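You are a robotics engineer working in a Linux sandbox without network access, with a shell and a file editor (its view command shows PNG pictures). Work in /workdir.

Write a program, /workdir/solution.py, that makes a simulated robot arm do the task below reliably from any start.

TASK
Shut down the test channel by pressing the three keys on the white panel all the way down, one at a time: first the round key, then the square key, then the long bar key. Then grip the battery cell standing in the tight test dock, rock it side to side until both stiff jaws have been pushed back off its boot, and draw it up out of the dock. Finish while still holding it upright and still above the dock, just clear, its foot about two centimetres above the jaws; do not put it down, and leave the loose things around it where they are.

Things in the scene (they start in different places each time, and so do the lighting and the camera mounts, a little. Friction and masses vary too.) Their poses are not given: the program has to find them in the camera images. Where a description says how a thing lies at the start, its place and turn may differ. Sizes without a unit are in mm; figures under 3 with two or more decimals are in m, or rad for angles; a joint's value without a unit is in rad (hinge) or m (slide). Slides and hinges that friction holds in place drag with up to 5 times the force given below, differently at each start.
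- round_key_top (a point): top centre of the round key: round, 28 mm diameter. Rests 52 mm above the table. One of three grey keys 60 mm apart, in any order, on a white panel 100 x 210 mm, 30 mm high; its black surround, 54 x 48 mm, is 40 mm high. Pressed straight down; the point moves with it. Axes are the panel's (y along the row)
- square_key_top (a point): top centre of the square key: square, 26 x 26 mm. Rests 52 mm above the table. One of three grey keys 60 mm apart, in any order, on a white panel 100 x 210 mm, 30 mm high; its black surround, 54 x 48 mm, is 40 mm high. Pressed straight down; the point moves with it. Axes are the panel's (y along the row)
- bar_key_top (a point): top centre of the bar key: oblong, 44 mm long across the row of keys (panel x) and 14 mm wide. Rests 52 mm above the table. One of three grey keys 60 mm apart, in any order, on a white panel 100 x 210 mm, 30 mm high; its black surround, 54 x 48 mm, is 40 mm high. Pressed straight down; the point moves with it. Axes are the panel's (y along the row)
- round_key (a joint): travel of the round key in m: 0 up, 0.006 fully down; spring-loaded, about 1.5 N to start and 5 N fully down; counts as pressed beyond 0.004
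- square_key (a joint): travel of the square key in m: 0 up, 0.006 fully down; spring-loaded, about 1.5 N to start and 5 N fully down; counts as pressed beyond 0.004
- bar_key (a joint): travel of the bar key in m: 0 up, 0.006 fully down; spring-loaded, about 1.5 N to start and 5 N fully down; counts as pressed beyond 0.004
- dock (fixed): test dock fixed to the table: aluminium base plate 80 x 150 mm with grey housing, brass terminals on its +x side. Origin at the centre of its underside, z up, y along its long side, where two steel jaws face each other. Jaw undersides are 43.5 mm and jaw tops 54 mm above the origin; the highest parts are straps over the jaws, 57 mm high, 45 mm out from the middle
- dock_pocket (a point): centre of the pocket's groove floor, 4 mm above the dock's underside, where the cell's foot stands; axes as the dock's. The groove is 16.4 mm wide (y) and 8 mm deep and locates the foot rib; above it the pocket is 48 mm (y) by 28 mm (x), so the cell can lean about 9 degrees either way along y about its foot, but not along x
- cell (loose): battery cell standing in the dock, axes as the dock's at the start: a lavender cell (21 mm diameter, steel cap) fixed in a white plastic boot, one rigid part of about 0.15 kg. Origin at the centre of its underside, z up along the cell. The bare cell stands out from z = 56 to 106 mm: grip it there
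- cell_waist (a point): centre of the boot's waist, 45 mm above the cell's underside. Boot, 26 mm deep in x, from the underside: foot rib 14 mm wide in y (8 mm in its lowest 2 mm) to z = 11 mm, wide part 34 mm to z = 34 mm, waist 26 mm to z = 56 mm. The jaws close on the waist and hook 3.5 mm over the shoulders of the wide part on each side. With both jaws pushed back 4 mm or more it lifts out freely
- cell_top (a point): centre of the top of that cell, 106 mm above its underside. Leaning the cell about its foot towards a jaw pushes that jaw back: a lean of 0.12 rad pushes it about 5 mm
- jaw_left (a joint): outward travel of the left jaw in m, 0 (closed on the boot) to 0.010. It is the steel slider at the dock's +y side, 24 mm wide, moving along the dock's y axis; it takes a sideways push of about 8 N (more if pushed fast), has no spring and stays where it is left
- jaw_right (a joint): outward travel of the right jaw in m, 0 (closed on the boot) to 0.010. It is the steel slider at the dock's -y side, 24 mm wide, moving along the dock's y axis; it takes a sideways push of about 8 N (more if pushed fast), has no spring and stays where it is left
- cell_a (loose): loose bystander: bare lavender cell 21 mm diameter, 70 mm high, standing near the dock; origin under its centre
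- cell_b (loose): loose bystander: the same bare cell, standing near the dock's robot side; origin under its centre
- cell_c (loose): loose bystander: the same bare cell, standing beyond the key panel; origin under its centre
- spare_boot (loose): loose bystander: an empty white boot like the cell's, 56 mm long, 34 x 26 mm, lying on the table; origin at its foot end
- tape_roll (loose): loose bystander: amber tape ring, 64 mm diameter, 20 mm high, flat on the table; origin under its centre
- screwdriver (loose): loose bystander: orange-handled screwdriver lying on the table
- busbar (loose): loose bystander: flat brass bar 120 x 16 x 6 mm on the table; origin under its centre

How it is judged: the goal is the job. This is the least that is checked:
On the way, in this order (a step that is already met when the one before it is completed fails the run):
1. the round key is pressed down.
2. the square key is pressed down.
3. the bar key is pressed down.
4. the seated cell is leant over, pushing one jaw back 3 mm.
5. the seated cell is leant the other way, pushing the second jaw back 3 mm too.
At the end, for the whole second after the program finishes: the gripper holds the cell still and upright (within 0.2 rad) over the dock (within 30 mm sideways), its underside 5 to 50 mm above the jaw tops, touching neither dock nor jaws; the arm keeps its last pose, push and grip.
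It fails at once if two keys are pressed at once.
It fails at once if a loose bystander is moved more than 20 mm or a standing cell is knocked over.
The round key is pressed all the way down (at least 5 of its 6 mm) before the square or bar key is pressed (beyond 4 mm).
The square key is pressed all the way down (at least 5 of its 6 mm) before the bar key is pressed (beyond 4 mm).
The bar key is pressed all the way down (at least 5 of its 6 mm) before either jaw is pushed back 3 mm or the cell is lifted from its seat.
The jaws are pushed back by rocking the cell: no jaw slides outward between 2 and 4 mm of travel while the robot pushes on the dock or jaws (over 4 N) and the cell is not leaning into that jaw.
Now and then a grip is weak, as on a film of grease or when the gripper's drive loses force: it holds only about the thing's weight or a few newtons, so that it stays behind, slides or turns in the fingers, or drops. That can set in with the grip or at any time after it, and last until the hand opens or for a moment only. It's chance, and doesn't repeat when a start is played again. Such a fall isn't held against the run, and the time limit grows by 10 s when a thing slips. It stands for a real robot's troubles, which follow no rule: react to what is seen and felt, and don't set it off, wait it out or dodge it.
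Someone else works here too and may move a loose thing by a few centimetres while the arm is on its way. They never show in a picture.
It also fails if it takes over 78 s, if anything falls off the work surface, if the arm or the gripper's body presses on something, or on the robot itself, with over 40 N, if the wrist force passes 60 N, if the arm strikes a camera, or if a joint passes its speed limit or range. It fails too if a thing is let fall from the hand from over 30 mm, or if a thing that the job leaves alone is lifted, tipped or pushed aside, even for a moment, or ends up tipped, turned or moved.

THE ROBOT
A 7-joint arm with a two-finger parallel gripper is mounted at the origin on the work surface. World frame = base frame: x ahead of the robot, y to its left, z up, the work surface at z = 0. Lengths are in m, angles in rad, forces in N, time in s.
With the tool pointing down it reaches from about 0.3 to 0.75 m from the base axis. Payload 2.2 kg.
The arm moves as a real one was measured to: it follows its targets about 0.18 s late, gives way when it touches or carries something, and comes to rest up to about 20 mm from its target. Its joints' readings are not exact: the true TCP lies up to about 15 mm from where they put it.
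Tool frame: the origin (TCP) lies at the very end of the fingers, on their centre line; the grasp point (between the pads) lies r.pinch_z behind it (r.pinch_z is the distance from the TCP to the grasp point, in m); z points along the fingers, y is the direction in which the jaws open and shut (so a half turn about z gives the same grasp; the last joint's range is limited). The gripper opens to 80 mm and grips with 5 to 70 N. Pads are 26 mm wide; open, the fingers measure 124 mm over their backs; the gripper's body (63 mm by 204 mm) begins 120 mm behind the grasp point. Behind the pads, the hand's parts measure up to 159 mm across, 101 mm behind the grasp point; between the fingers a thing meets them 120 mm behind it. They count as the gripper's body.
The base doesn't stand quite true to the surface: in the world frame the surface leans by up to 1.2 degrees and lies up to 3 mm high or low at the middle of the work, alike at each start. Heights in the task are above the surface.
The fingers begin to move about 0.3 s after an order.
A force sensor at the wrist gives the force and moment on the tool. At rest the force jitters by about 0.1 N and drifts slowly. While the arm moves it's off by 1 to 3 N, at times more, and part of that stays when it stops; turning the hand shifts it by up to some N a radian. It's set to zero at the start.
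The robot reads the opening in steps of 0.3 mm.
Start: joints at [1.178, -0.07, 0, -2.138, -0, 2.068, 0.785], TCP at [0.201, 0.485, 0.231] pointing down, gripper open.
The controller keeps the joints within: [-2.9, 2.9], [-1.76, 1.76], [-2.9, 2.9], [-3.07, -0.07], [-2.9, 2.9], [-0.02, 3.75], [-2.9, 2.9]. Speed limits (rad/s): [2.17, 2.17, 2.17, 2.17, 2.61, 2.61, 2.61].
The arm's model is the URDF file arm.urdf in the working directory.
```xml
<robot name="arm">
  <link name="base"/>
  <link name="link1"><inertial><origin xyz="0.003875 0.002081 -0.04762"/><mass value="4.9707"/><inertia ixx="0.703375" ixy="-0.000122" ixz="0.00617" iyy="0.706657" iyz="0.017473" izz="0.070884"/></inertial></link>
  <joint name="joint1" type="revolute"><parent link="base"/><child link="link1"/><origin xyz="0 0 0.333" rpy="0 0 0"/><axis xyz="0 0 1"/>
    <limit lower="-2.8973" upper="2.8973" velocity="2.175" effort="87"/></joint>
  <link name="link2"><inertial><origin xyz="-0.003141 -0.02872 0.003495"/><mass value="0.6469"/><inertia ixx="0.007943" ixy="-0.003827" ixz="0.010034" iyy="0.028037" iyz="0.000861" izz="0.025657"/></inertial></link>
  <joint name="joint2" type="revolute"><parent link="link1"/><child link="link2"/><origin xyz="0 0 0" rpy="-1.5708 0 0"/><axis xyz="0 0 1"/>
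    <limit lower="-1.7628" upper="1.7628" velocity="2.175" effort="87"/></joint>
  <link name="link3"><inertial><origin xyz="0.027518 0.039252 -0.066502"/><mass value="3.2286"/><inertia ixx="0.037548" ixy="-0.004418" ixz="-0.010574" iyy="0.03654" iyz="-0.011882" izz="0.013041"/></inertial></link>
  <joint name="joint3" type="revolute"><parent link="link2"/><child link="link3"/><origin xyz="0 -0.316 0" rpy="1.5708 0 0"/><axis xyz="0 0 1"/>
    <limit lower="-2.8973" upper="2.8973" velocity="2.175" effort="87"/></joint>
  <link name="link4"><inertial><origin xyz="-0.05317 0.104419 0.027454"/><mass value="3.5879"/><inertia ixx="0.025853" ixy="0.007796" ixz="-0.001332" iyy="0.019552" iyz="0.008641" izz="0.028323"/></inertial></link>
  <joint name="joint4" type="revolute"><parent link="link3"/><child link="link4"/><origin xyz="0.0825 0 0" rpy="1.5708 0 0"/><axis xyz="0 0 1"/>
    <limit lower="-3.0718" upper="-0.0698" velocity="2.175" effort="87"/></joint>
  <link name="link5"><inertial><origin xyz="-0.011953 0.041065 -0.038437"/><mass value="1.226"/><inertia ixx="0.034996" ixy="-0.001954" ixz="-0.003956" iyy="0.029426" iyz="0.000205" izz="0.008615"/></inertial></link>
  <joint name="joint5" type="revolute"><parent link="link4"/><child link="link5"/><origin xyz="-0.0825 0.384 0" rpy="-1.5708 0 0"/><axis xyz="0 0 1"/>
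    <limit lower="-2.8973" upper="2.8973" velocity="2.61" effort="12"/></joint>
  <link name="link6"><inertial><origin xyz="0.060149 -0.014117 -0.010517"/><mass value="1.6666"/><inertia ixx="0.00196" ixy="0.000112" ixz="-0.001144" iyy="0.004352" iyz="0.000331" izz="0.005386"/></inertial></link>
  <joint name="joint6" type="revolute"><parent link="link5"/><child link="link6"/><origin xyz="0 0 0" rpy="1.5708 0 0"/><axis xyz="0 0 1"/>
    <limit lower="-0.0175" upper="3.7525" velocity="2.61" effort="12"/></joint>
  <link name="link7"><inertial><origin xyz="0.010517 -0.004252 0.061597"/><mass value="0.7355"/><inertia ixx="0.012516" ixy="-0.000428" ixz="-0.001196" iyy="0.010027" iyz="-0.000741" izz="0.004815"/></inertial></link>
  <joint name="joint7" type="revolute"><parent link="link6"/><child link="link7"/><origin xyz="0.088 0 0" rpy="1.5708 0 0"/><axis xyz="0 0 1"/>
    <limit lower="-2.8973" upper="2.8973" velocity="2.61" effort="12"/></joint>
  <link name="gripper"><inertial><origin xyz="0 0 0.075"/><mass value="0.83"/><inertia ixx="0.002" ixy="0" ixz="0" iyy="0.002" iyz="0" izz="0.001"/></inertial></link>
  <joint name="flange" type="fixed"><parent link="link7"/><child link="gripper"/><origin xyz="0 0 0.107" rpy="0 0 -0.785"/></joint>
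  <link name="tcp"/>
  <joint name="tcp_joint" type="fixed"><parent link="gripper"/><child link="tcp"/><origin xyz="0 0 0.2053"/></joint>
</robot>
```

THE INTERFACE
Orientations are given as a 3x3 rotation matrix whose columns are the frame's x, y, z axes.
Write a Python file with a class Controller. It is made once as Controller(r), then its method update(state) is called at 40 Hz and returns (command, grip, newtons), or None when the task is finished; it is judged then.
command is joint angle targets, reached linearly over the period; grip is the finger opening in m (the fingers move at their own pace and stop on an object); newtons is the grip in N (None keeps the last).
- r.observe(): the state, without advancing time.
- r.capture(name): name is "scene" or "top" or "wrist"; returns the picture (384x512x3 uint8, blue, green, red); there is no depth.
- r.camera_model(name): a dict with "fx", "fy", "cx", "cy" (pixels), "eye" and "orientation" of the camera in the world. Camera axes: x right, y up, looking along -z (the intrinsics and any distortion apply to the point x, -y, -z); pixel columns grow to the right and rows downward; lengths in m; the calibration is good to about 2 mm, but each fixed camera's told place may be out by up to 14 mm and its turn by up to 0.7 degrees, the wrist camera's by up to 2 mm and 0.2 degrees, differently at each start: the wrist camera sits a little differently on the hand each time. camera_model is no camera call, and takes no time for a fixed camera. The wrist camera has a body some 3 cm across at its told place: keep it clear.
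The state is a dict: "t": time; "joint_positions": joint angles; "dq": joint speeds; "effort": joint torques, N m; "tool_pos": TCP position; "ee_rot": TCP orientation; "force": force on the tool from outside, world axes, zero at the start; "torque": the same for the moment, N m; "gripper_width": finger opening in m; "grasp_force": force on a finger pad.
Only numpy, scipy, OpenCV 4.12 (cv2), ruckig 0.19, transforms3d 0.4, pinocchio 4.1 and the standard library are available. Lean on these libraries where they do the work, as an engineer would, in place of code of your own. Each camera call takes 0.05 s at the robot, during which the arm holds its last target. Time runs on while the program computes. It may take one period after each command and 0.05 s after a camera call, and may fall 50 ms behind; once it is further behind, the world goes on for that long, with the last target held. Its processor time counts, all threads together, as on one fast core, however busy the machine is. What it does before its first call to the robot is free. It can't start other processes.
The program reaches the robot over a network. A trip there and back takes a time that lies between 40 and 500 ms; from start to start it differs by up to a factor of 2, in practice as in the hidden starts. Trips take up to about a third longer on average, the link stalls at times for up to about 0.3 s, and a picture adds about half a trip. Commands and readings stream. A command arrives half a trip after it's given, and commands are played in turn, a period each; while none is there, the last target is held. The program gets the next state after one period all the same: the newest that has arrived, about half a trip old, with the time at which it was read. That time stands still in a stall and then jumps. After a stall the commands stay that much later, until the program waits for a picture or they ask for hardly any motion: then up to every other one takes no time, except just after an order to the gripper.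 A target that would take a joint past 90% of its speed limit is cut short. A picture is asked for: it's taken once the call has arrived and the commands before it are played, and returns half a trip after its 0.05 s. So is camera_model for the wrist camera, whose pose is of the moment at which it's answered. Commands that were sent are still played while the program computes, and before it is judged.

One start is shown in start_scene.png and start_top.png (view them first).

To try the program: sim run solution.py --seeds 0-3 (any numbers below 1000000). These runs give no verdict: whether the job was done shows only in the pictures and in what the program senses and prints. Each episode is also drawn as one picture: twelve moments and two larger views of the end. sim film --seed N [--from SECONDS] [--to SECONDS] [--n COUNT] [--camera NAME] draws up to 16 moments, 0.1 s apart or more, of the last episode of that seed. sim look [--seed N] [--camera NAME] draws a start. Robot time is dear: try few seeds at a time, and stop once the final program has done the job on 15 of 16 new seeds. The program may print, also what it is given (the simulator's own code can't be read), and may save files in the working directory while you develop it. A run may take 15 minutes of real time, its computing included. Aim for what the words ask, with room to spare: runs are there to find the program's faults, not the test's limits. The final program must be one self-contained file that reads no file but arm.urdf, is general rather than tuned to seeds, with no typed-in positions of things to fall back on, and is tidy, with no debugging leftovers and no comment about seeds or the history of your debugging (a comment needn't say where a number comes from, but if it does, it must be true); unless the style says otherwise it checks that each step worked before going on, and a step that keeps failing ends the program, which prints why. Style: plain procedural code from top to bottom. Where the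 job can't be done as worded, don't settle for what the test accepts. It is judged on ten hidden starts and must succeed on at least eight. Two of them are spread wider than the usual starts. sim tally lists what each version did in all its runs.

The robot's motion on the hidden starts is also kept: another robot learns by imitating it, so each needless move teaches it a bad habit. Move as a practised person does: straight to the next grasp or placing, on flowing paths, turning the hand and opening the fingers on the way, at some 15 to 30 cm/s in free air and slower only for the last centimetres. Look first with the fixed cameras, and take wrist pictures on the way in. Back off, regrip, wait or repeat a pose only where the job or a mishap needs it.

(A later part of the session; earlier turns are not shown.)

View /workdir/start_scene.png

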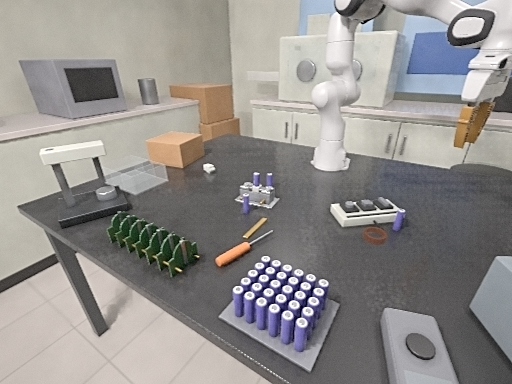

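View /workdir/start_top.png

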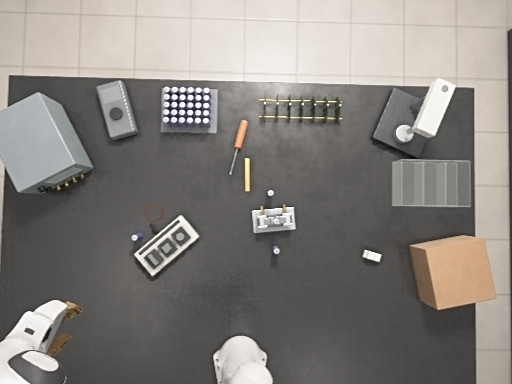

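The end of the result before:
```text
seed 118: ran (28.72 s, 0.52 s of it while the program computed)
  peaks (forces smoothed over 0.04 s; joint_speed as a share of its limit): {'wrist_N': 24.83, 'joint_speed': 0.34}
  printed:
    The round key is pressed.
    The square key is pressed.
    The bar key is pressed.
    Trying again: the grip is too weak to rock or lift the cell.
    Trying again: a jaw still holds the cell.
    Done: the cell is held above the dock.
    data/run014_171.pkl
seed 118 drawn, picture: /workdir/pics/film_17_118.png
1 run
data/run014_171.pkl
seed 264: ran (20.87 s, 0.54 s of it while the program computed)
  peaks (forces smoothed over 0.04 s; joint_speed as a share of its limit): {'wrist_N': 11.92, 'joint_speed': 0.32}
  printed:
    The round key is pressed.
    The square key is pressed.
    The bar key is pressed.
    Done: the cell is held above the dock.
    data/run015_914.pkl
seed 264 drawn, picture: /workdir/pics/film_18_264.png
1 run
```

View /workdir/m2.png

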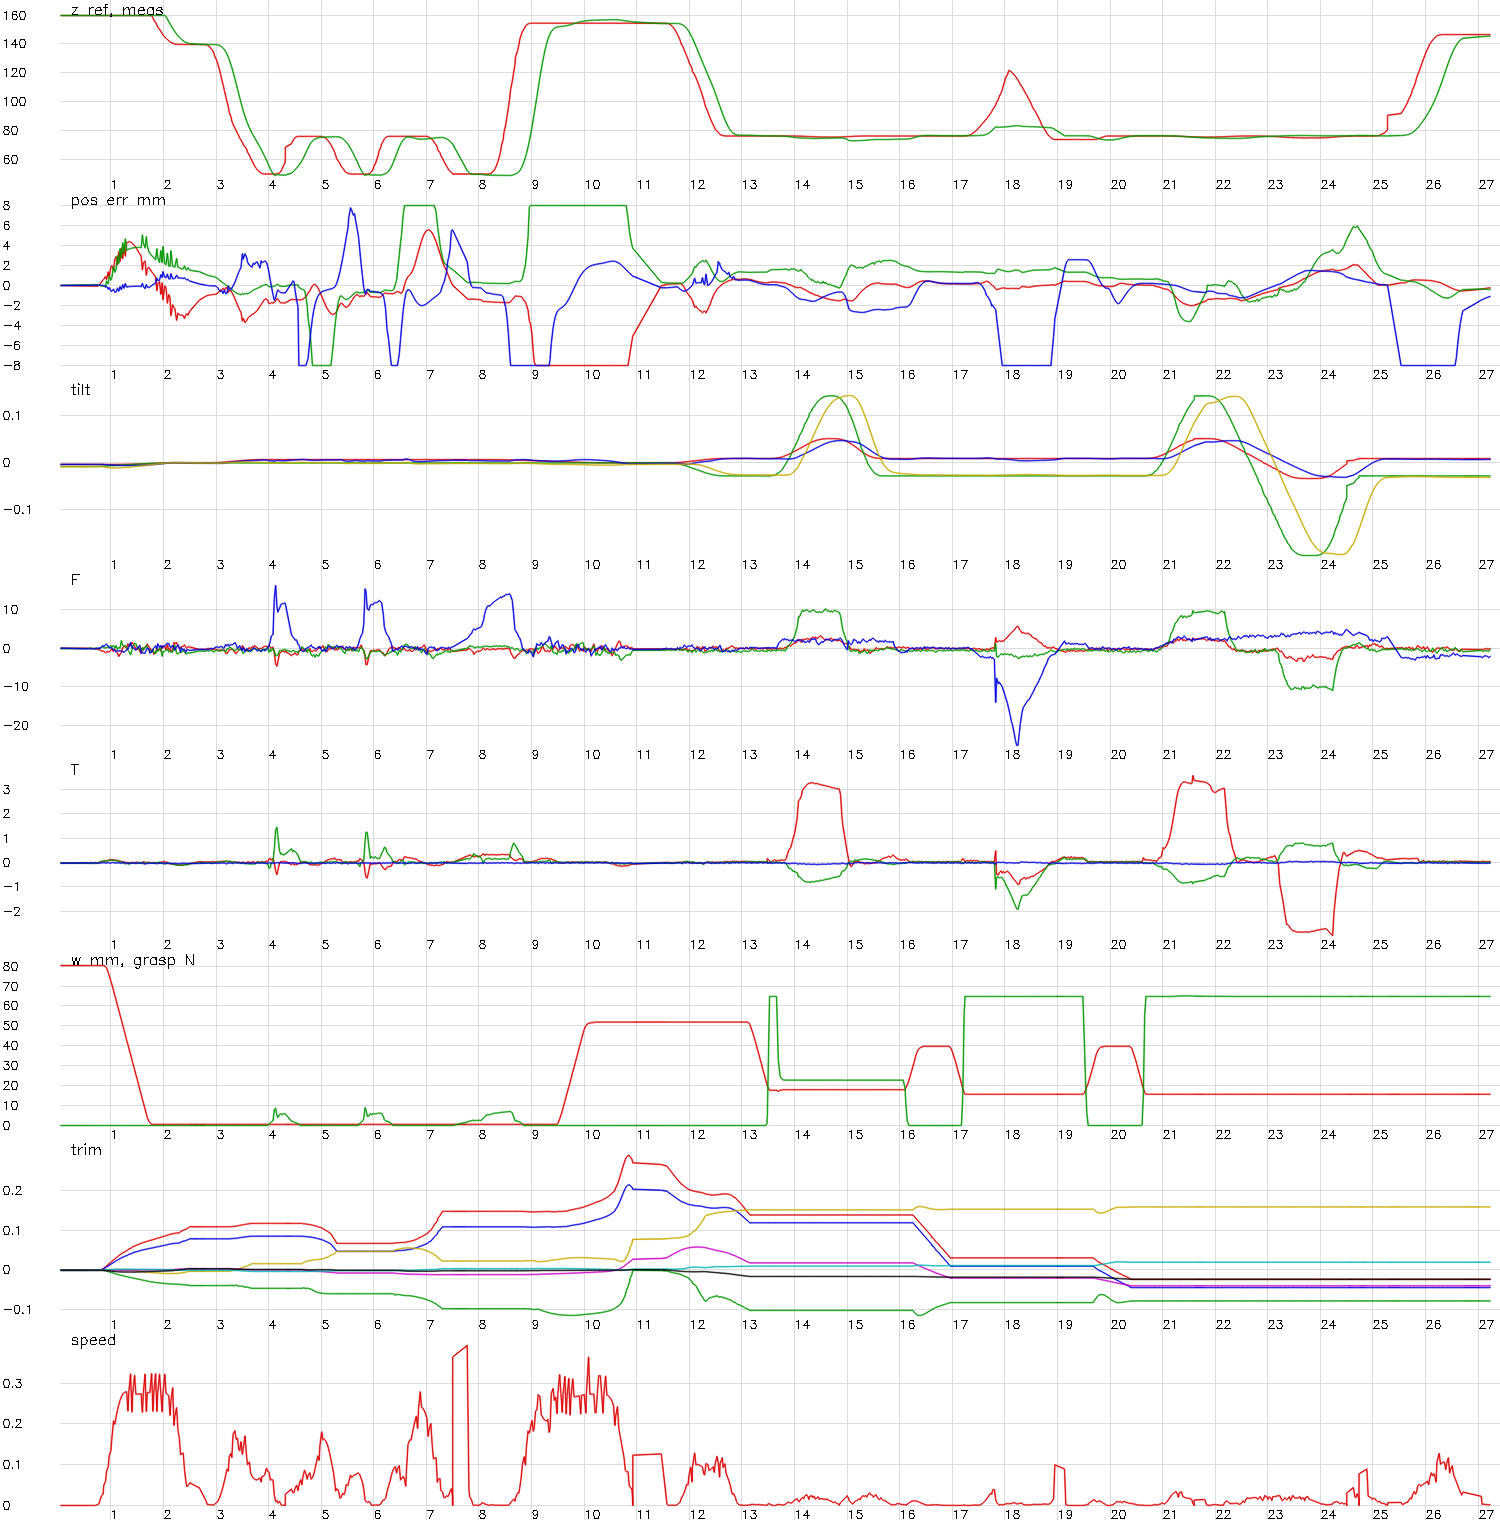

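```bash
cd /workdir; awk 'length>100' solution.py; sim run solution.py --seeds 5000-5007
```

```text
seed 5000: ran (19.81 s, 0.6 s of it while the program computed)
  peaks (forces smoothed over 0.04 s; joint_speed as a share of its limit): {'wrist_N': 14.44, 'joint_speed': 0.33}
  printed:
    The round key is pressed.
    The square key is pressed.
    The bar key is pressed.
    Done: the cell is held above the dock.
seed 5001: ran (20.08 s, 0.67 s of it while the program computed)
  peaks (forces smoothed over 0.04 s; joint_speed as a share of its limit): {'wrist_N': 14.05, 'joint_speed': 0.25}
  printed:
    The round key is pressed.
    The square key is pressed.
    The bar key is pressed.
    Done: the cell is held above the dock.
seed 5002: ran (20.09 s, 0.63 s of it while the program computed)
  peaks (forces smoothed over 0.04 s; joint_speed as a share of its limit): {'wrist_N': 12.42, 'joint_speed': 0.31}
  printed:
    The round key is pressed.
    The square key is pressed.
    The bar key is pressed.
    Done: the cell is held above the dock.
seed 5003: ran (20.06 s, 0.46 s of it while the program computed)
  peaks (forces smoothed over 0.04 s; joint_speed as a share of its limit): {'wrist_N': 12.81, 'joint_speed': 0.27}
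  printed:
    The round key is pressed.
    The square key is pressed.
    The bar key is pressed.
    Done: the cell is held above the dock.
seed 5004: ran (19.83 s, 0.58 s of it while the program computed)
  peaks (forces smoothed over 0.04 s; joint_speed as a share of its limit): {'wrist_N': 12.18, 'joint_speed': 0.32}
  printed:
    The round key is pressed.
    The square key is pressed.
    The bar key is pressed.
    Done: the cell is held above the dock.
seed 5005: ran (21.37 s, 0.58 s of it while the program computed)
  peaks (forces smoothed over 0.04 s; joint_speed as a share of its limit): {'wrist_N': 12.86, 'joint_speed': 0.27}
  printed:
    The round key is pressed.
    The square key is pressed.
    The bar key is pressed.
    Done: the cell is held above the dock.
seed 5006: ran (22.6 s, 0.58 s of it while the program computed)
  peaks (forces smoothed over 0.04 s; joint_speed as a share of its limit): {'wrist_N': 13.35, 'joint_speed': 0.26}
  printed:
    The round key is pressed.
    The square key is pressed.
    The bar key is pressed.
    Done: the cell is held above the dock.
seed 5007: ran (22.42 s, 0.61 s of it while the program computed)
  peaks (forces smoothed over 0.04 s; joint_speed as a share of its limit): {'wrist_N': 13.06, 'joint_speed': 0.26}
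  printed:
    The round key is pressed.
    The square key is pressed.
    The bar key is pressed.
    Done: the cell is held above the dock.
seed 5000 drawn, picture: /workdir/pics/film_26_5000.png
seed 5001 drawn, picture: /workdir/pics/film_26_5001.png
seed 5002 drawn, picture: /workdir/pics/film_26_5002.png
seed 5003 drawn, picture: /workdir/pics/film_26_5003.png
seed 5004 drawn, picture: /workdir/pics/film_26_5004.png
seed 5005 drawn, picture: /workdir/pics/film_26_5005.png
seed 5006 drawn, picture: /workdir/pics/film_26_5006.png
seed 5007 drawn, picture: /workdir/pics/film_26_5007.png
8 run
```

```bash
cd /workdir; cat > dev/ends.py <<'E'
import cv2,numpy as np,glob,sys
R=[]
for s in range(int(sys.argv[1]),int(sys.argv[1])+8):
    im=cv2.imread(sorted(glob.glob(f'pics/film_*_{s}.png'))[-1])
    R.append(np.vstack([cv2.resize(im[810:1020,200:440],None,fx=1.8,fy=1.8,interpolation=cv2.INTER_CUBIC),cv2.resize(im[480:620,960:1120],(432,378),interpolation=cv2.INTER_CUBIC)]))
cv2.imwrite('m.png',np.vstack([np.hstack(R[:4]),np.hstack(R[4:])]))
E
python3 dev/ends.py 5000; sim film --seed 5002 --from 3.5 --to 8.5 --n 16 --camera wrist
```

View /workdir/m.png

```text
picture: /workdir/pics/part_0_5002.png
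```

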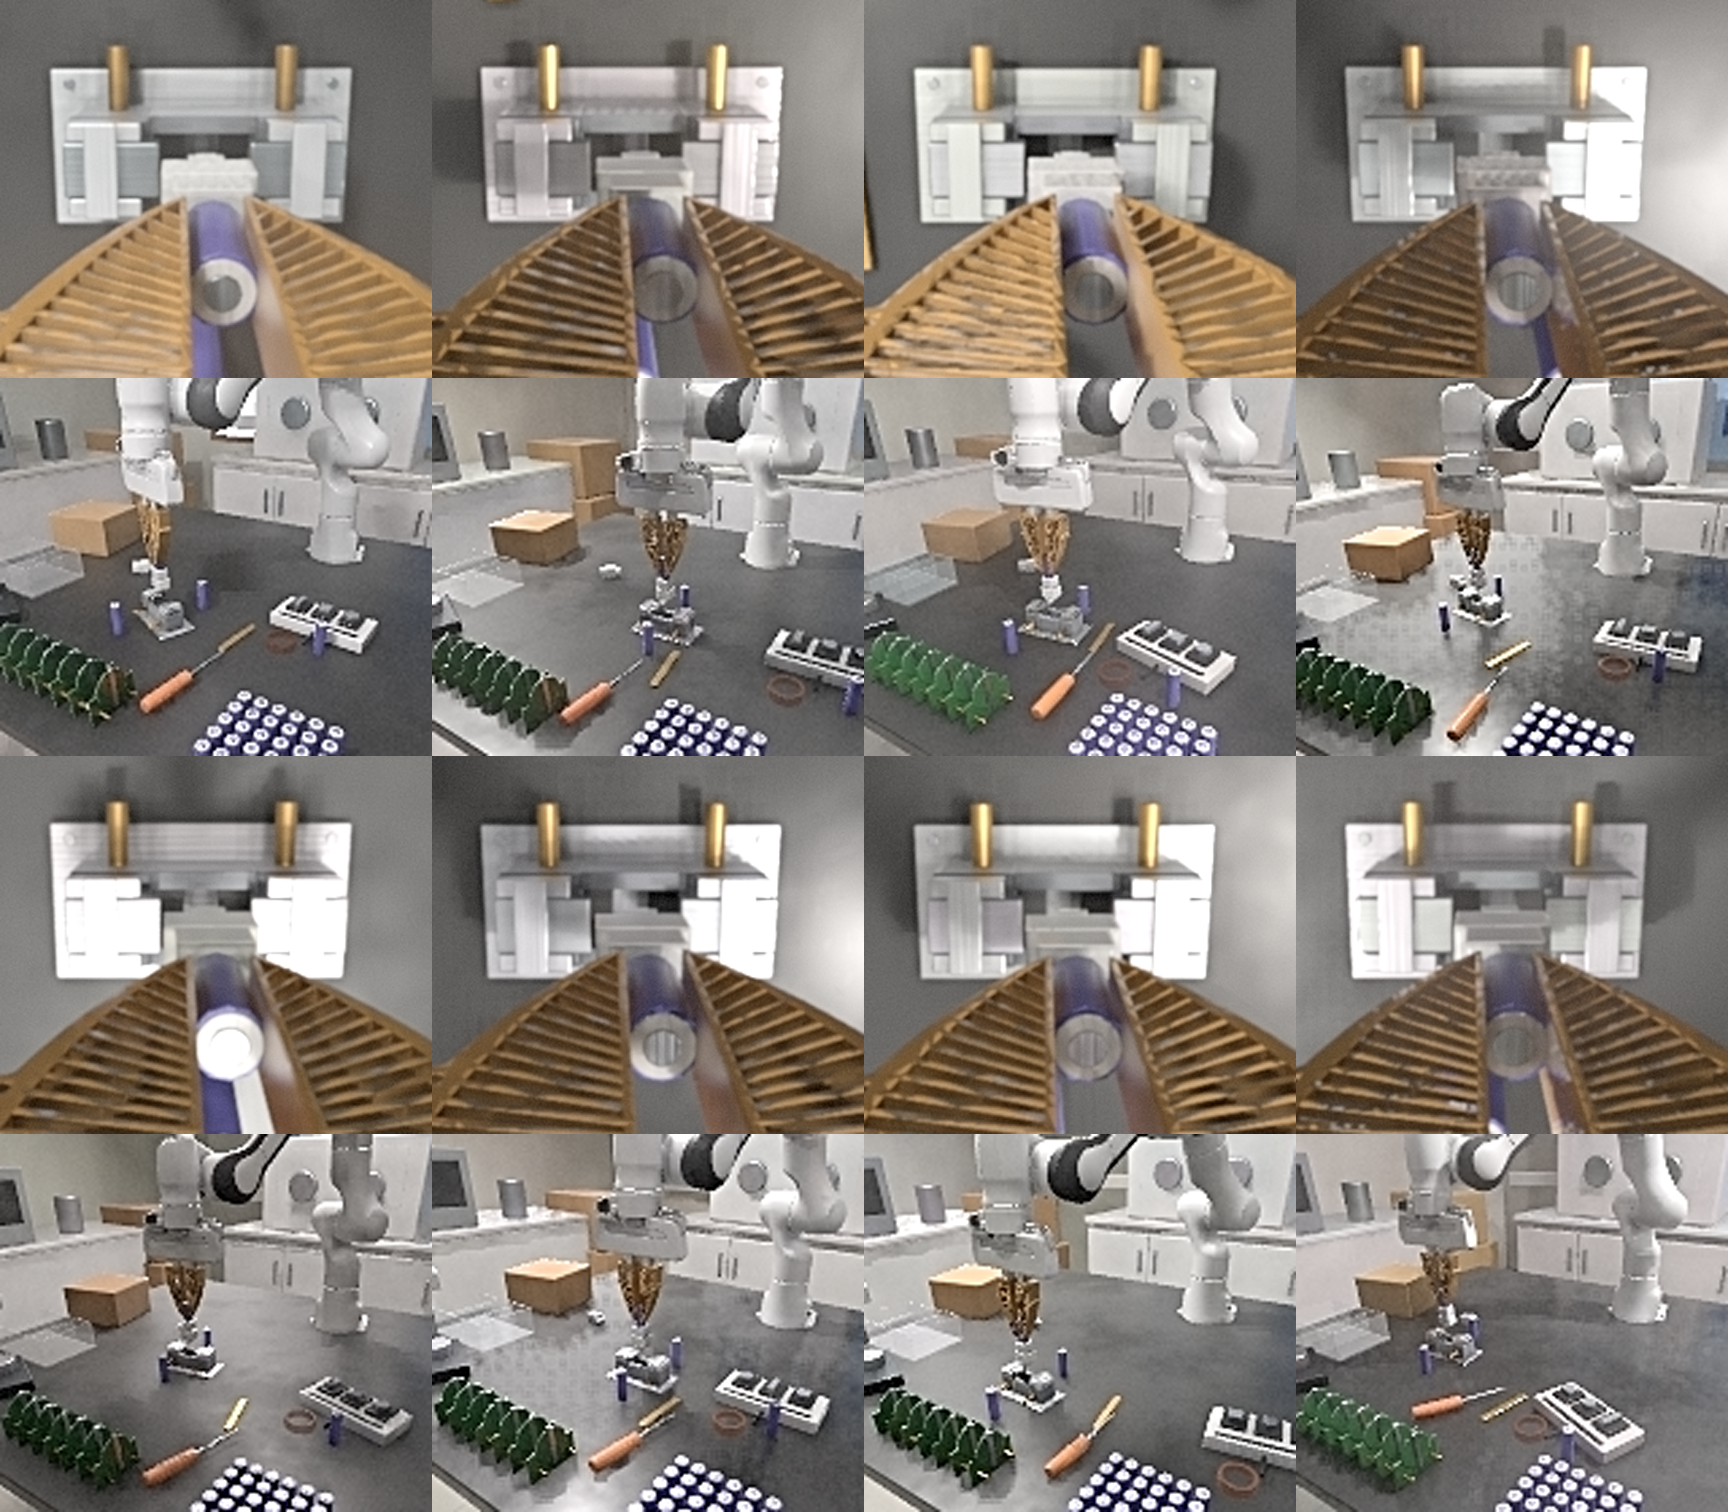

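View /workdir/pics/part_0_5002.png

```bash
cd /workdir; sim run solution.py --seeds 5008-5015 | grep -v "key is pressed\|printed\|drawn"; python3 dev/ends.py 5008; sim tally | tail -8
```

View /workdir/m.png

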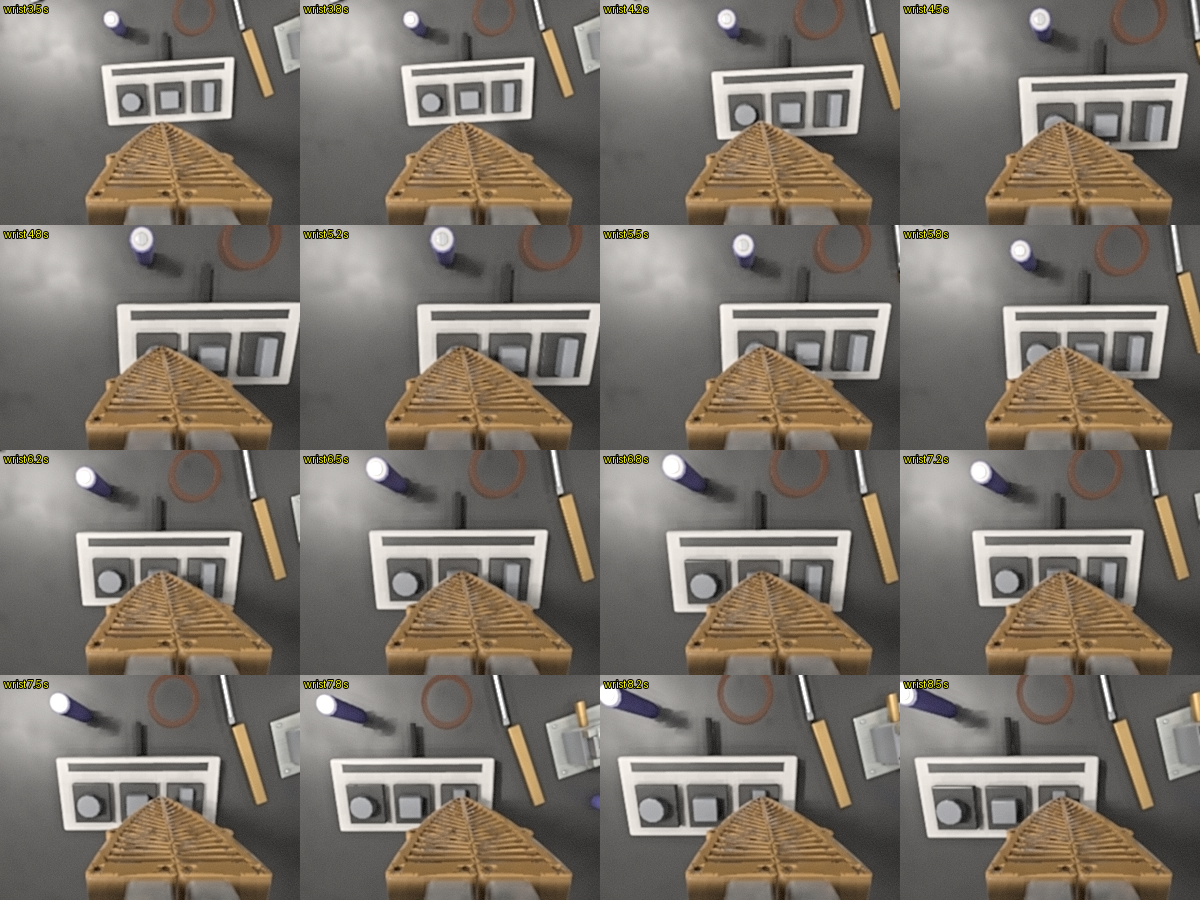

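```text
seed 5008: ran (21.99 s, 0.57 s of it while the program computed)
  peaks (forces smoothed over 0.04 s; joint_speed as a share of its limit): {'wrist_N': 13.07, 'joint_speed': 0.25}
    Done: the cell is held above the dock.
seed 5009: ran (20.0 s, 0.68 s of it while the program computed)
  peaks (forces smoothed over 0.04 s; joint_speed as a share of its limit): {'wrist_N': 13.21, 'joint_speed': 0.3}
    Done: the cell is held above the dock.
seed 5010: ran (20.52 s, 0.58 s of it while the program computed)
  peaks (forces smoothed over 0.04 s; joint_speed as a share of its limit): {'wrist_N': 12.78, 'joint_speed': 0.29}
    Done: the cell is held above the dock.
seed 5011: ran (20.98 s, 0.71 s of it while the program computed)
  peaks (forces smoothed over 0.04 s; joint_speed as a share of its limit): {'wrist_N': 13.19, 'joint_speed': 0.27}
    Done: the cell is held above the dock.
seed 5012: ran (19.88 s, 0.53 s of it while the program computed)
  peaks (forces smoothed over 0.04 s; joint_speed as a share of its limit): {'wrist_N': 12.45, 'joint_speed': 0.26}
    Done: the cell is held above the dock.
seed 5013: ran (20.6 s, 0.6 s of it while the program computed)
  peaks (forces smoothed over 0.04 s; joint_speed as a share of its limit): {'wrist_N': 11.96, 'joint_speed': 0.28}
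    Done: the cell is held above the dock.
seed 5014: ran (21.01 s, 0.57 s of it while the program computed)
  peaks (forces smoothed over 0.04 s; joint_speed as a share of its limit): {'wrist_N': 12.35, 'joint_speed': 0.32}
    Done: the cell is held above the dock.
seed 5015: ran (20.82 s, 0.57 s of it while the program computed)
  peaks (forces smoothed over 0.04 s; joint_speed as a share of its limit): {'wrist_N': 12.08, 'joint_speed': 0.31}
    Done: the cell is held above the dock.
8 run
version 4, dev/run.py: 4 runs, on seeds 1-4; peak wrist force 14 N, highest fall 0 mm, largest shift of a thing to be left alone 0 mm
version 5, dev/run.py: 2 runs, on seeds 5-6; peak wrist force 12 N, highest fall 0 mm, largest shift of a thing to be left alone 0 mm
version 6, dev/run.py: 2 runs, on seeds 7-8; peak wrist force 11 N, highest fall 43 mm, largest shift of a thing to be left alone 0 mm
version 7, dev/run.py: 1 runs, on seeds 24; peak wrist force 12 N, highest fall 38 mm, largest shift of a thing to be left alone 0 mm
version 8, dev/run.py: 4 runs, on seeds 58-61; peak wrist force 12 N, highest fall 0 mm, largest shift of a thing to be left alone 0 mm
version 9, dev/run.py: 1 runs, on seeds 118; peak wrist force 25 N, highest fall 0 mm, largest shift of a thing to be left alone 0 mm
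version 10, dev/run.py: 1 runs, on seeds 264; peak wrist force 12 N, highest fall 0 mm, largest shift of a thing to be left alone 0 mm
version 11, solution.py as it stands: 16 runs, on seeds 5000-5015; peak wrist force 14 N, highest fall 0 mm, largest shift of a thing to be left alone 0 mm
```

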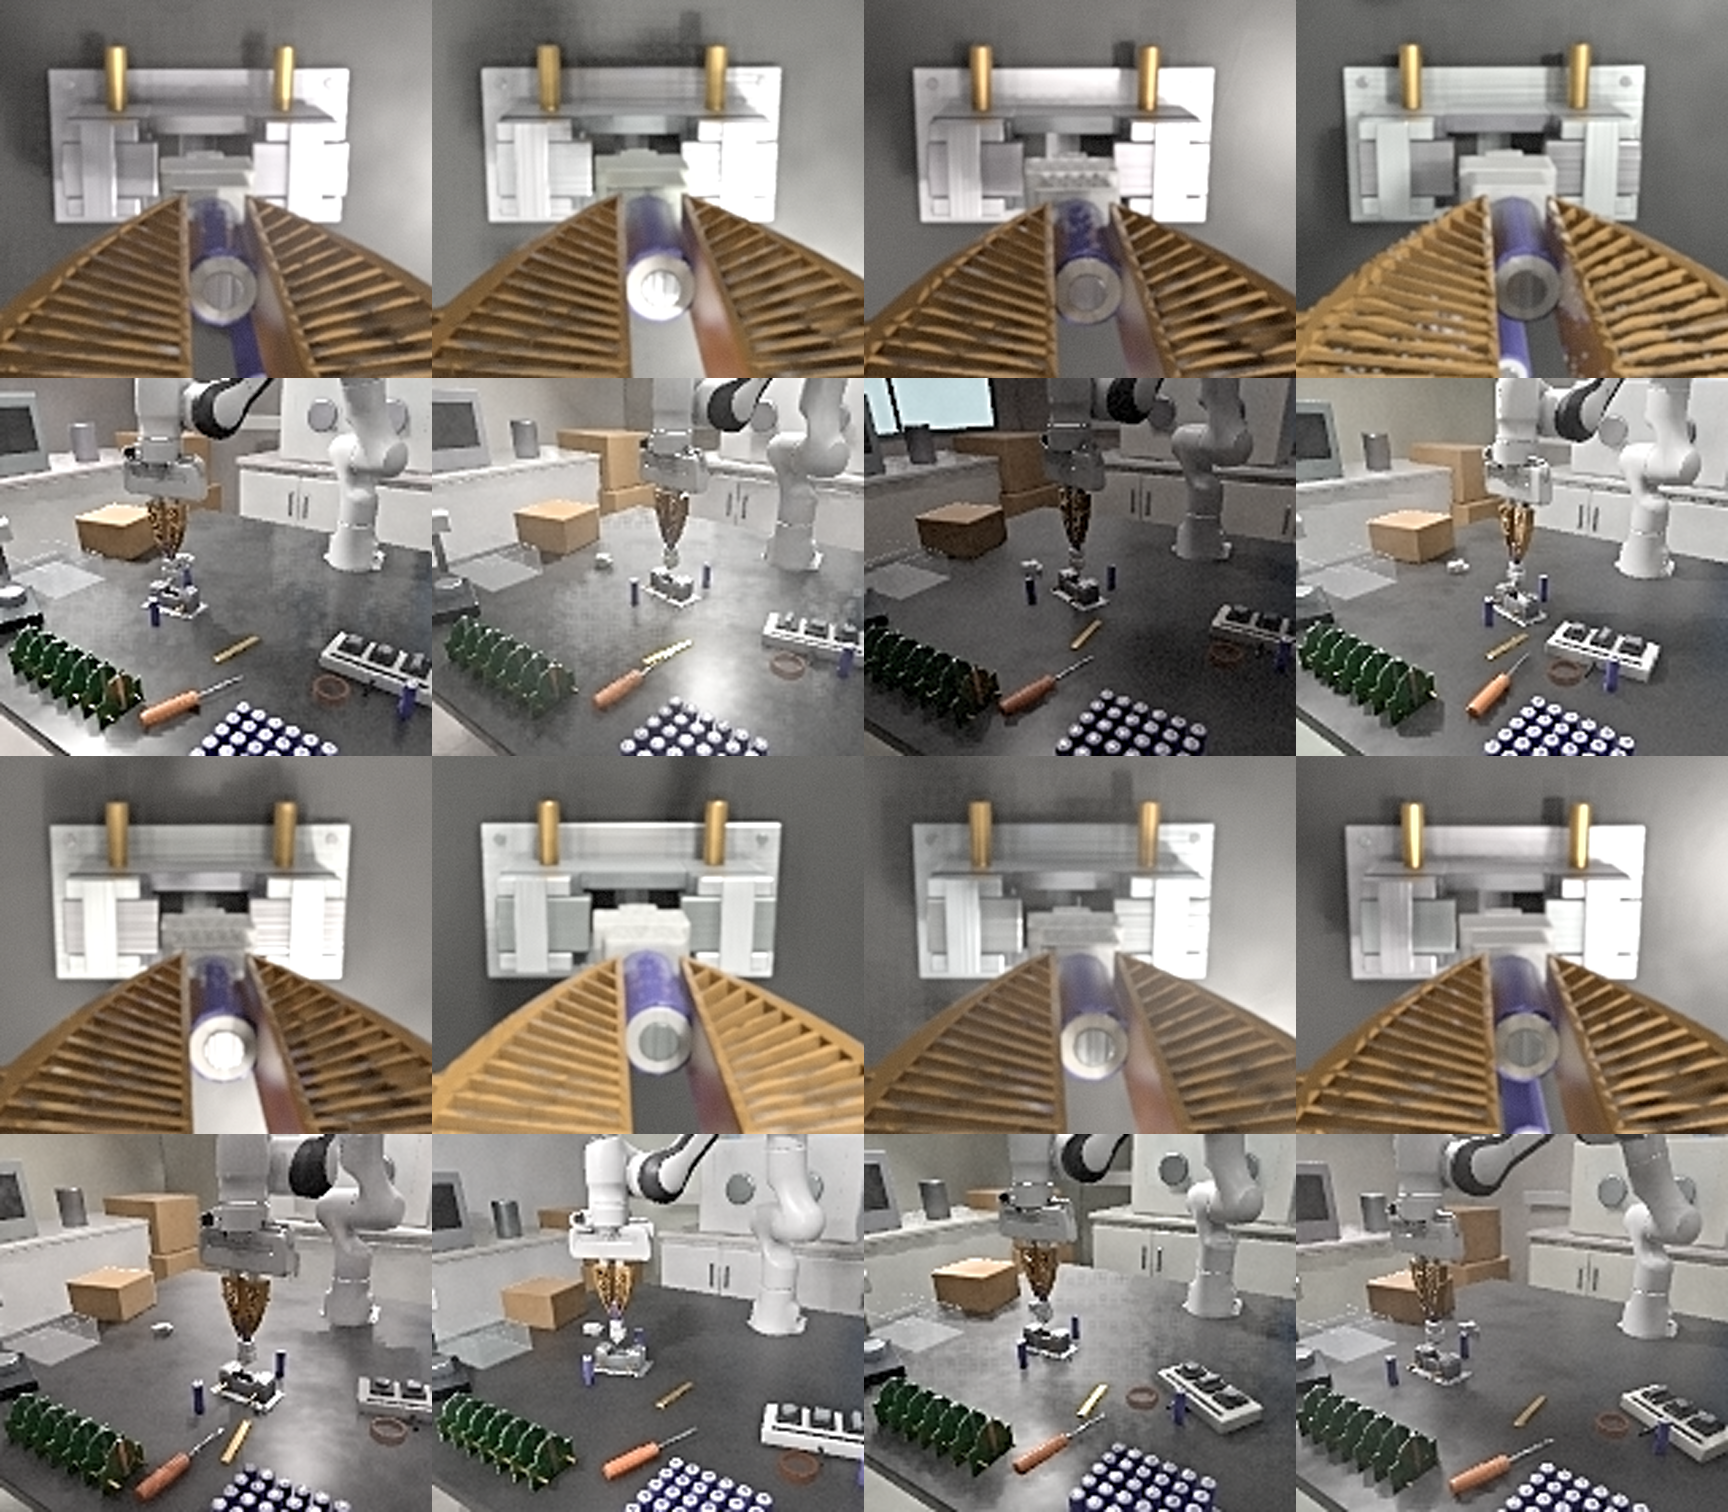

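```bash
cd /workdir; for s in $(seq 5000 5015); do p=$(sim film --seed $s --from 3.4 --to 9.4 --n 8 --camera wrist | awk '{print $2}'); cp $p data/k$s.png; done; python3 -c "
import cv2,numpy as np,glob,pickle
R=[]
for s in range(5000,5016):
    im=cv2.imread(f'data/k{s}.png');h,w=im.shape[0]//2,im.shape[1]//4
    R.append(np.hstack([cv2.resize(im[i//4*h:(i//4+1)*h,i%4*w:(i%4+1)*w],(300,225))[60:160,50:280] for i in range(8)]))
cv2.imwrite('m.png',np.vstack(R))
for f in sorted(glob.glob('data/run*')):
    l,p=pickle.load(open(f,'rb'));print(f,sum(.014<s['gripper_width']<.0205 and 2<s['grasp_force']<39 and s['opening']==0 for s in l))
"; grep -n "print\|seed" solution.py
```

View /workdir/m.png

```text
data/run000_700.pkl 129
data/run001_899.pkl 2
data/run002_079.pkl 1
data/run003_083.pkl 23
data/run004_696.pkl 27
data/run005_577.pkl 2
data/run006_727.pkl 2
data/run007_104.pkl 2
data/run008_602.pkl 161
data/run009_009.pkl 2
data/run010_189.pkl 1
data/run011_978.pkl 1
data/run012_041.pkl 0
data/run013_854.pkl 69
data/run014_171.pkl 84
data/run015_914.pkl 1
473:            print(f"The {name} key was not felt at its stop; looking again.")
475:        print(f"The {name} key is pressed.")
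659:        print(f"Trying again: {trouble}.")
681:    print("Done: the cell is held above the dock.")
697:            print(f"Stopped: {failure}.")
```

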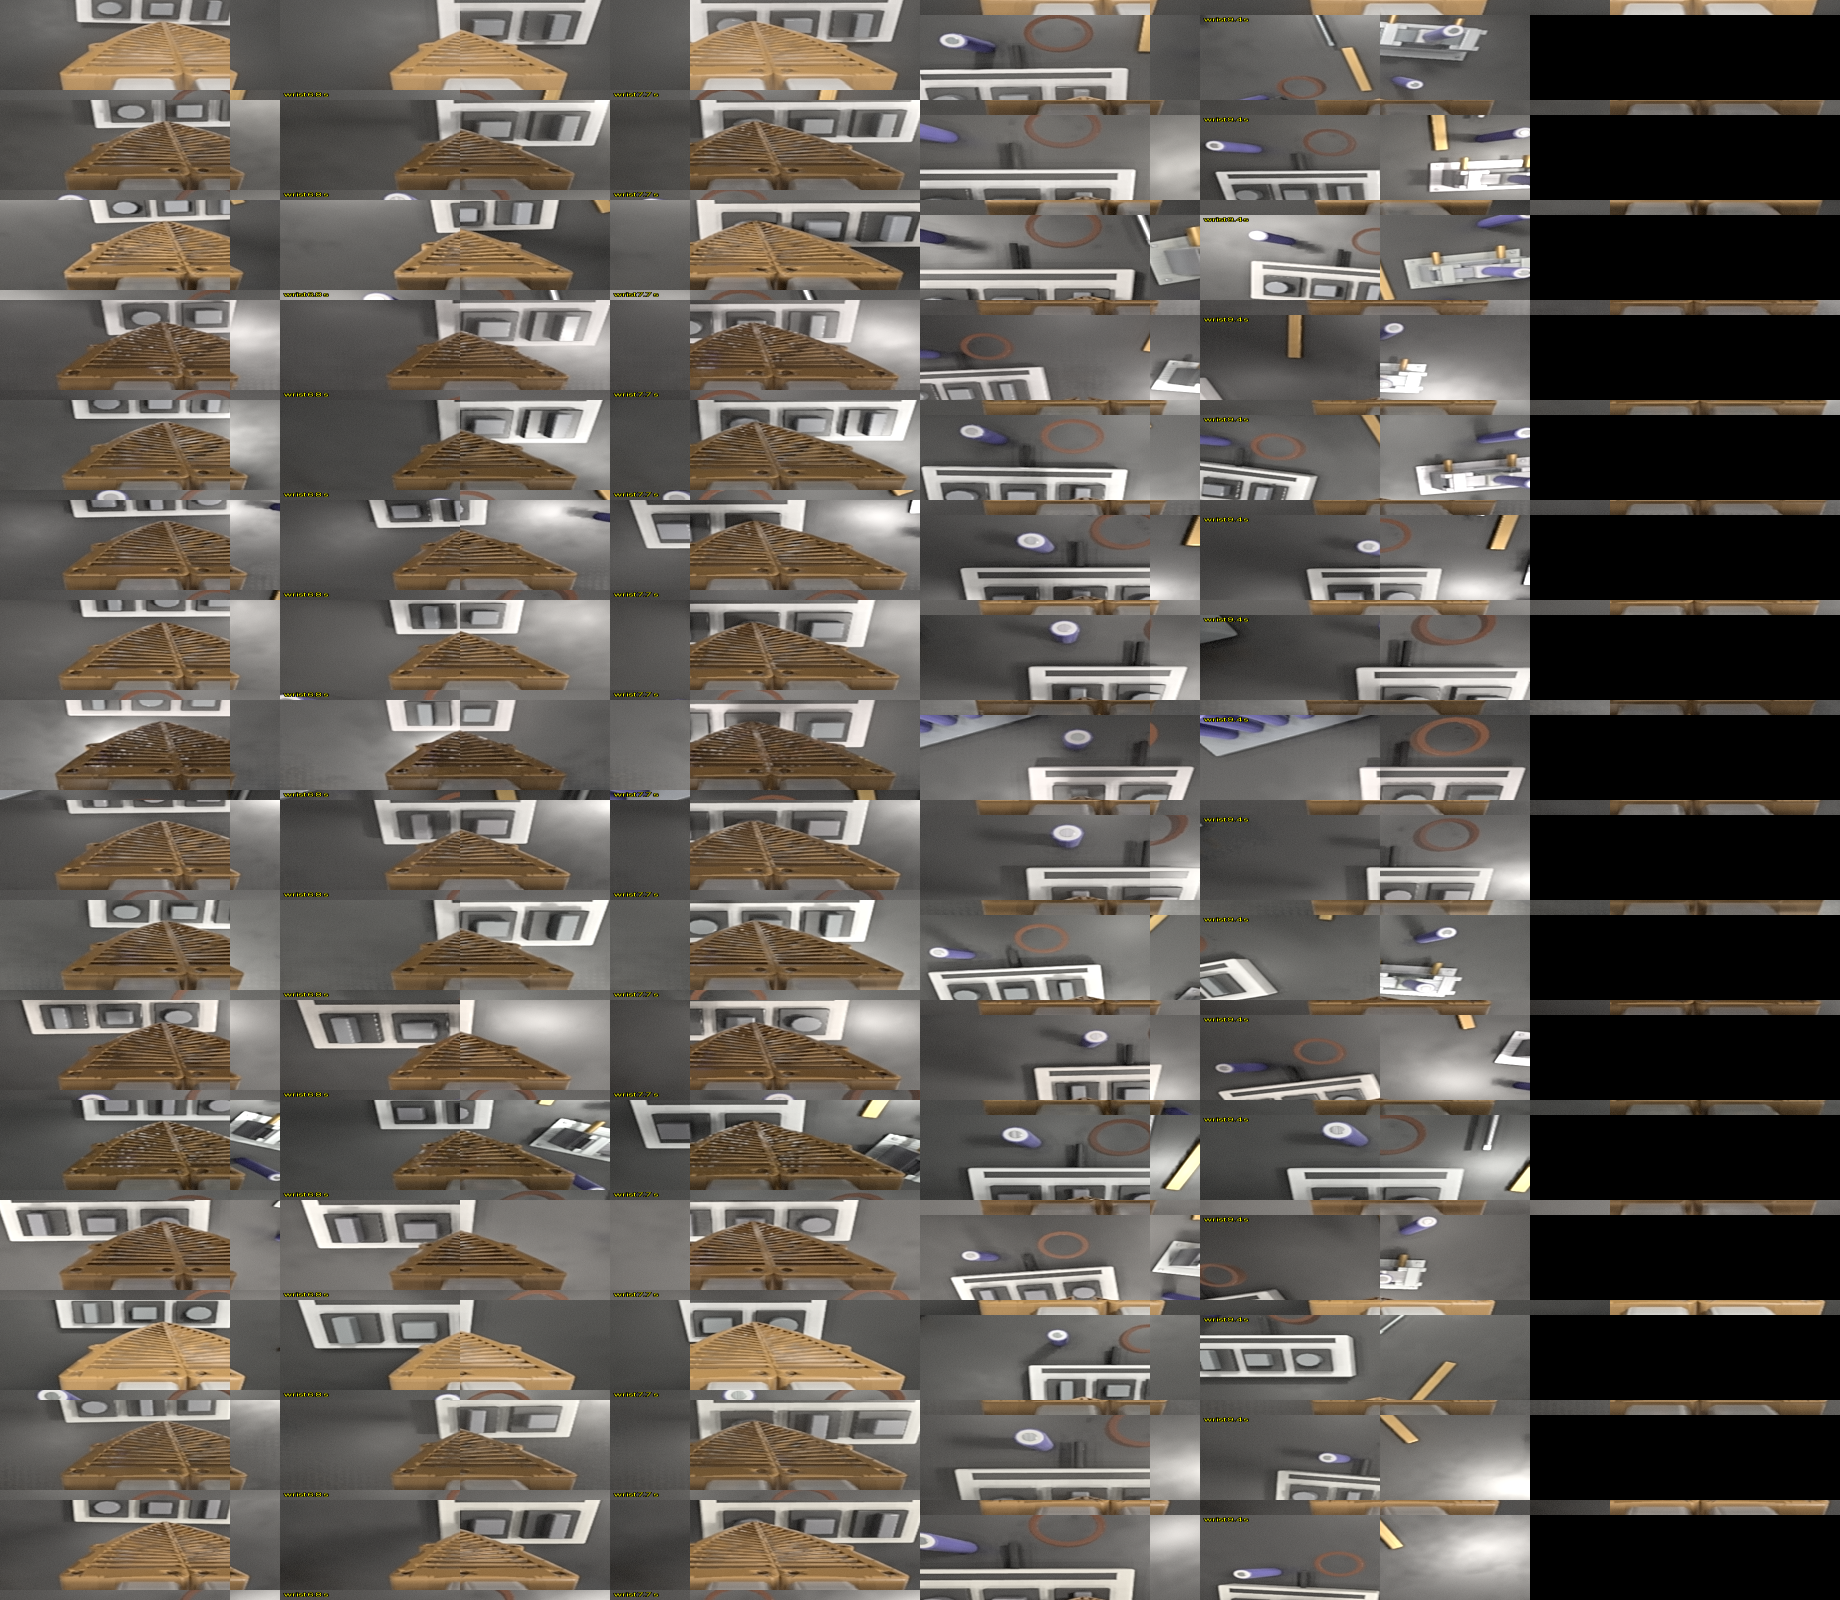

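```bash
cd /workdir; python3 -c "
import cv2,numpy as np
R=[]
for s in range(5000,5016):
    im=cv2.imread(f'data/k{s}.png');h,w=im.shape[0]//3,im.shape[1]//3
    R.append(np.hstack([cv2.resize(im[i//3*h:(i//3+1)*h,i%3*w:(i%3+1)*w],(300,225))[65:160,45:280] for i in range(8)]))
cv2.imwrite('m.png',np.vstack(R))"
```

View /workdir/m.png

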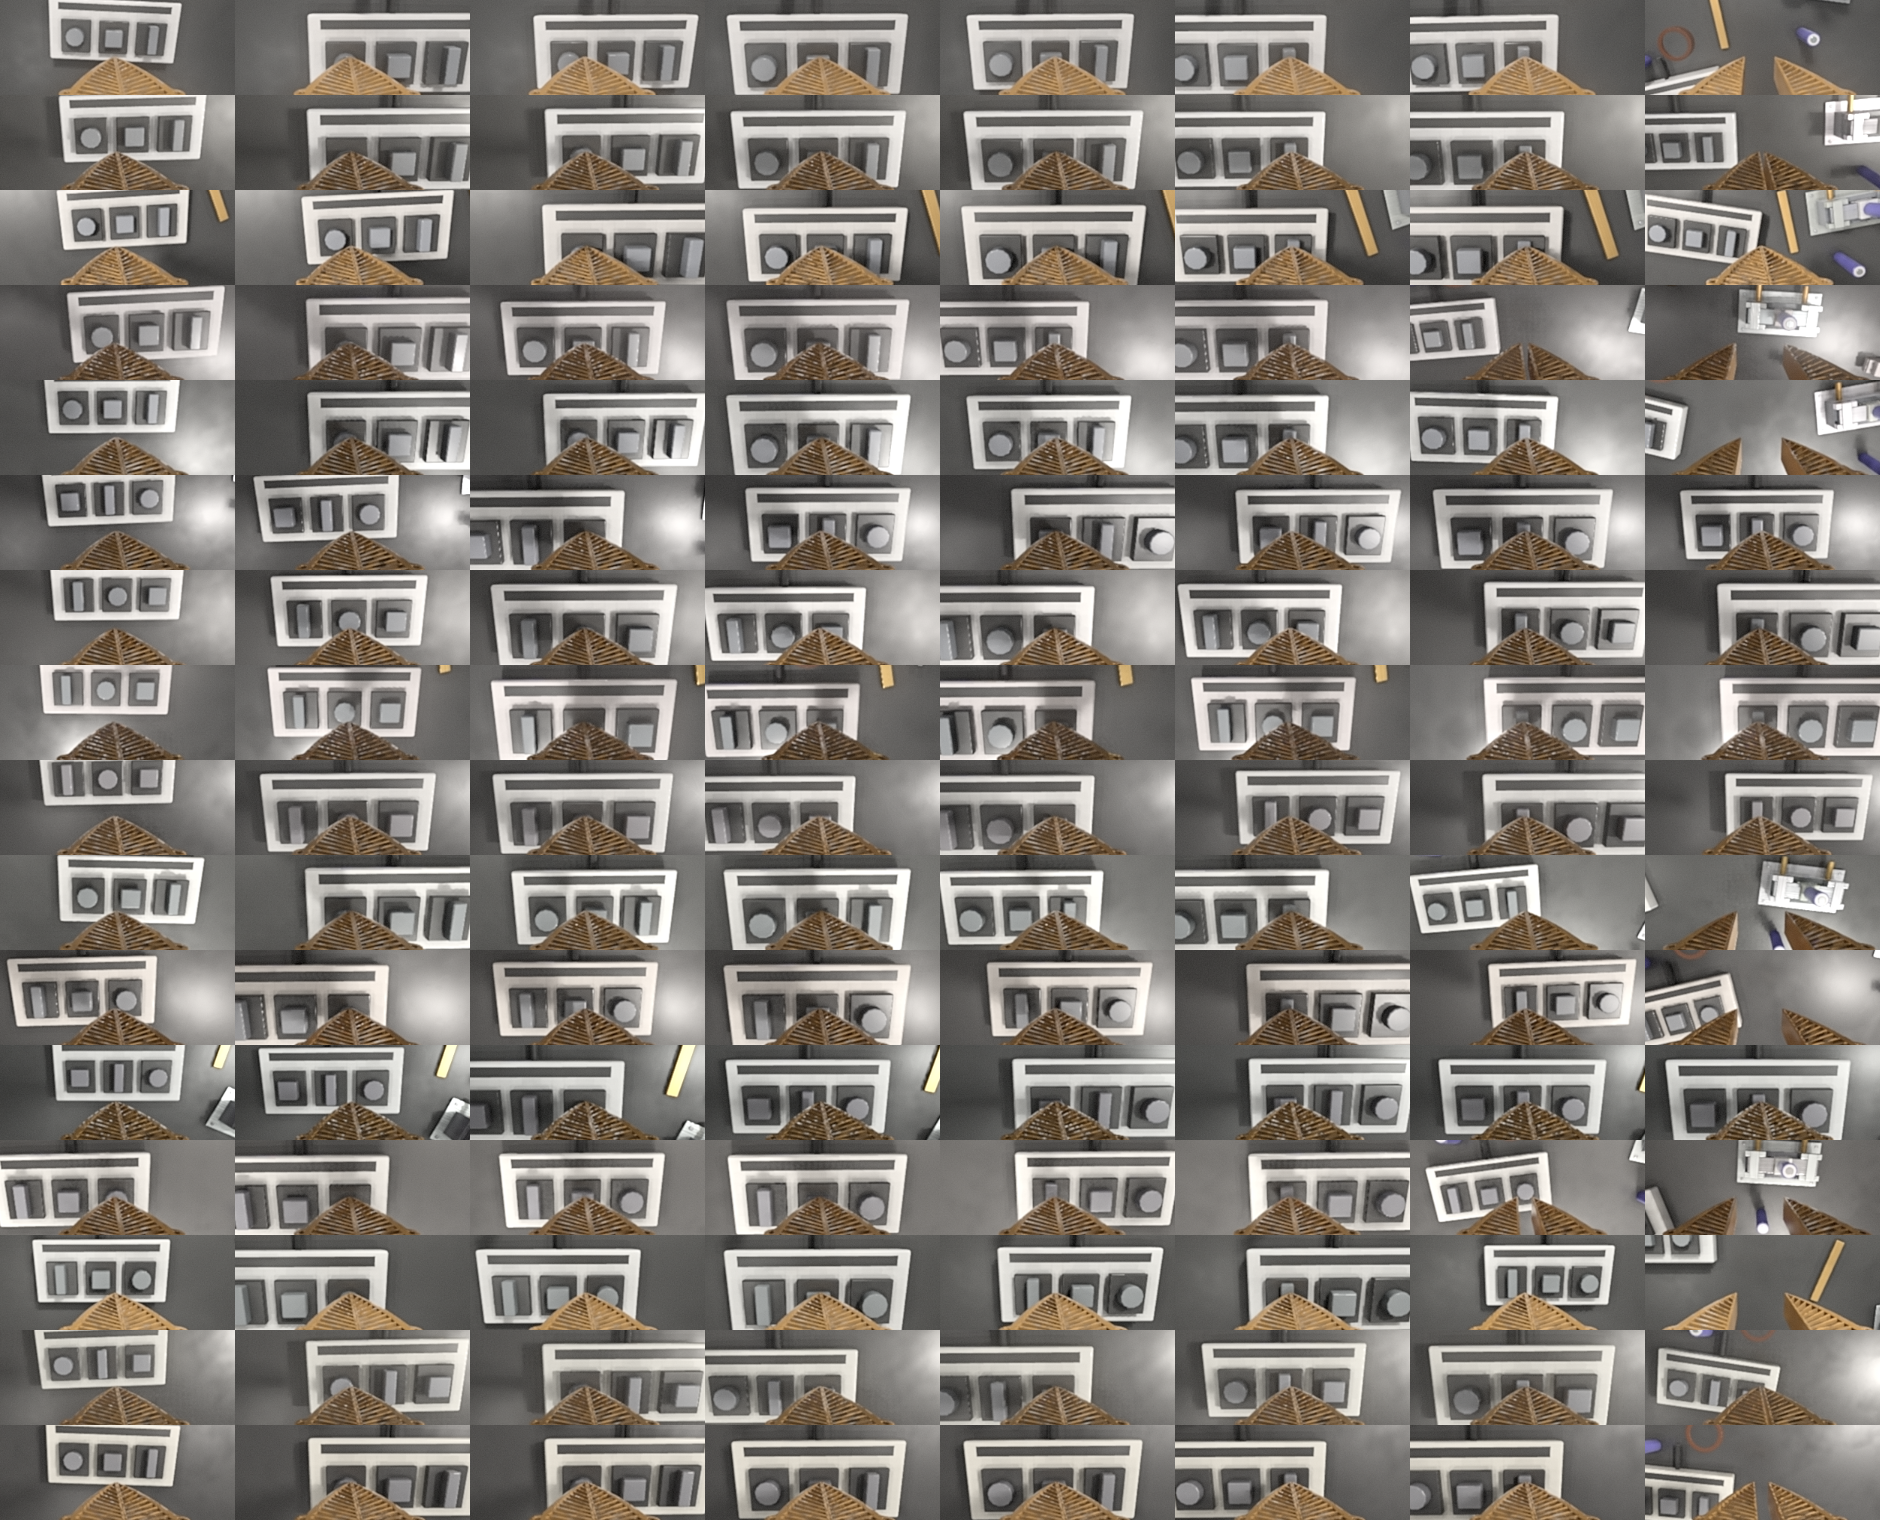

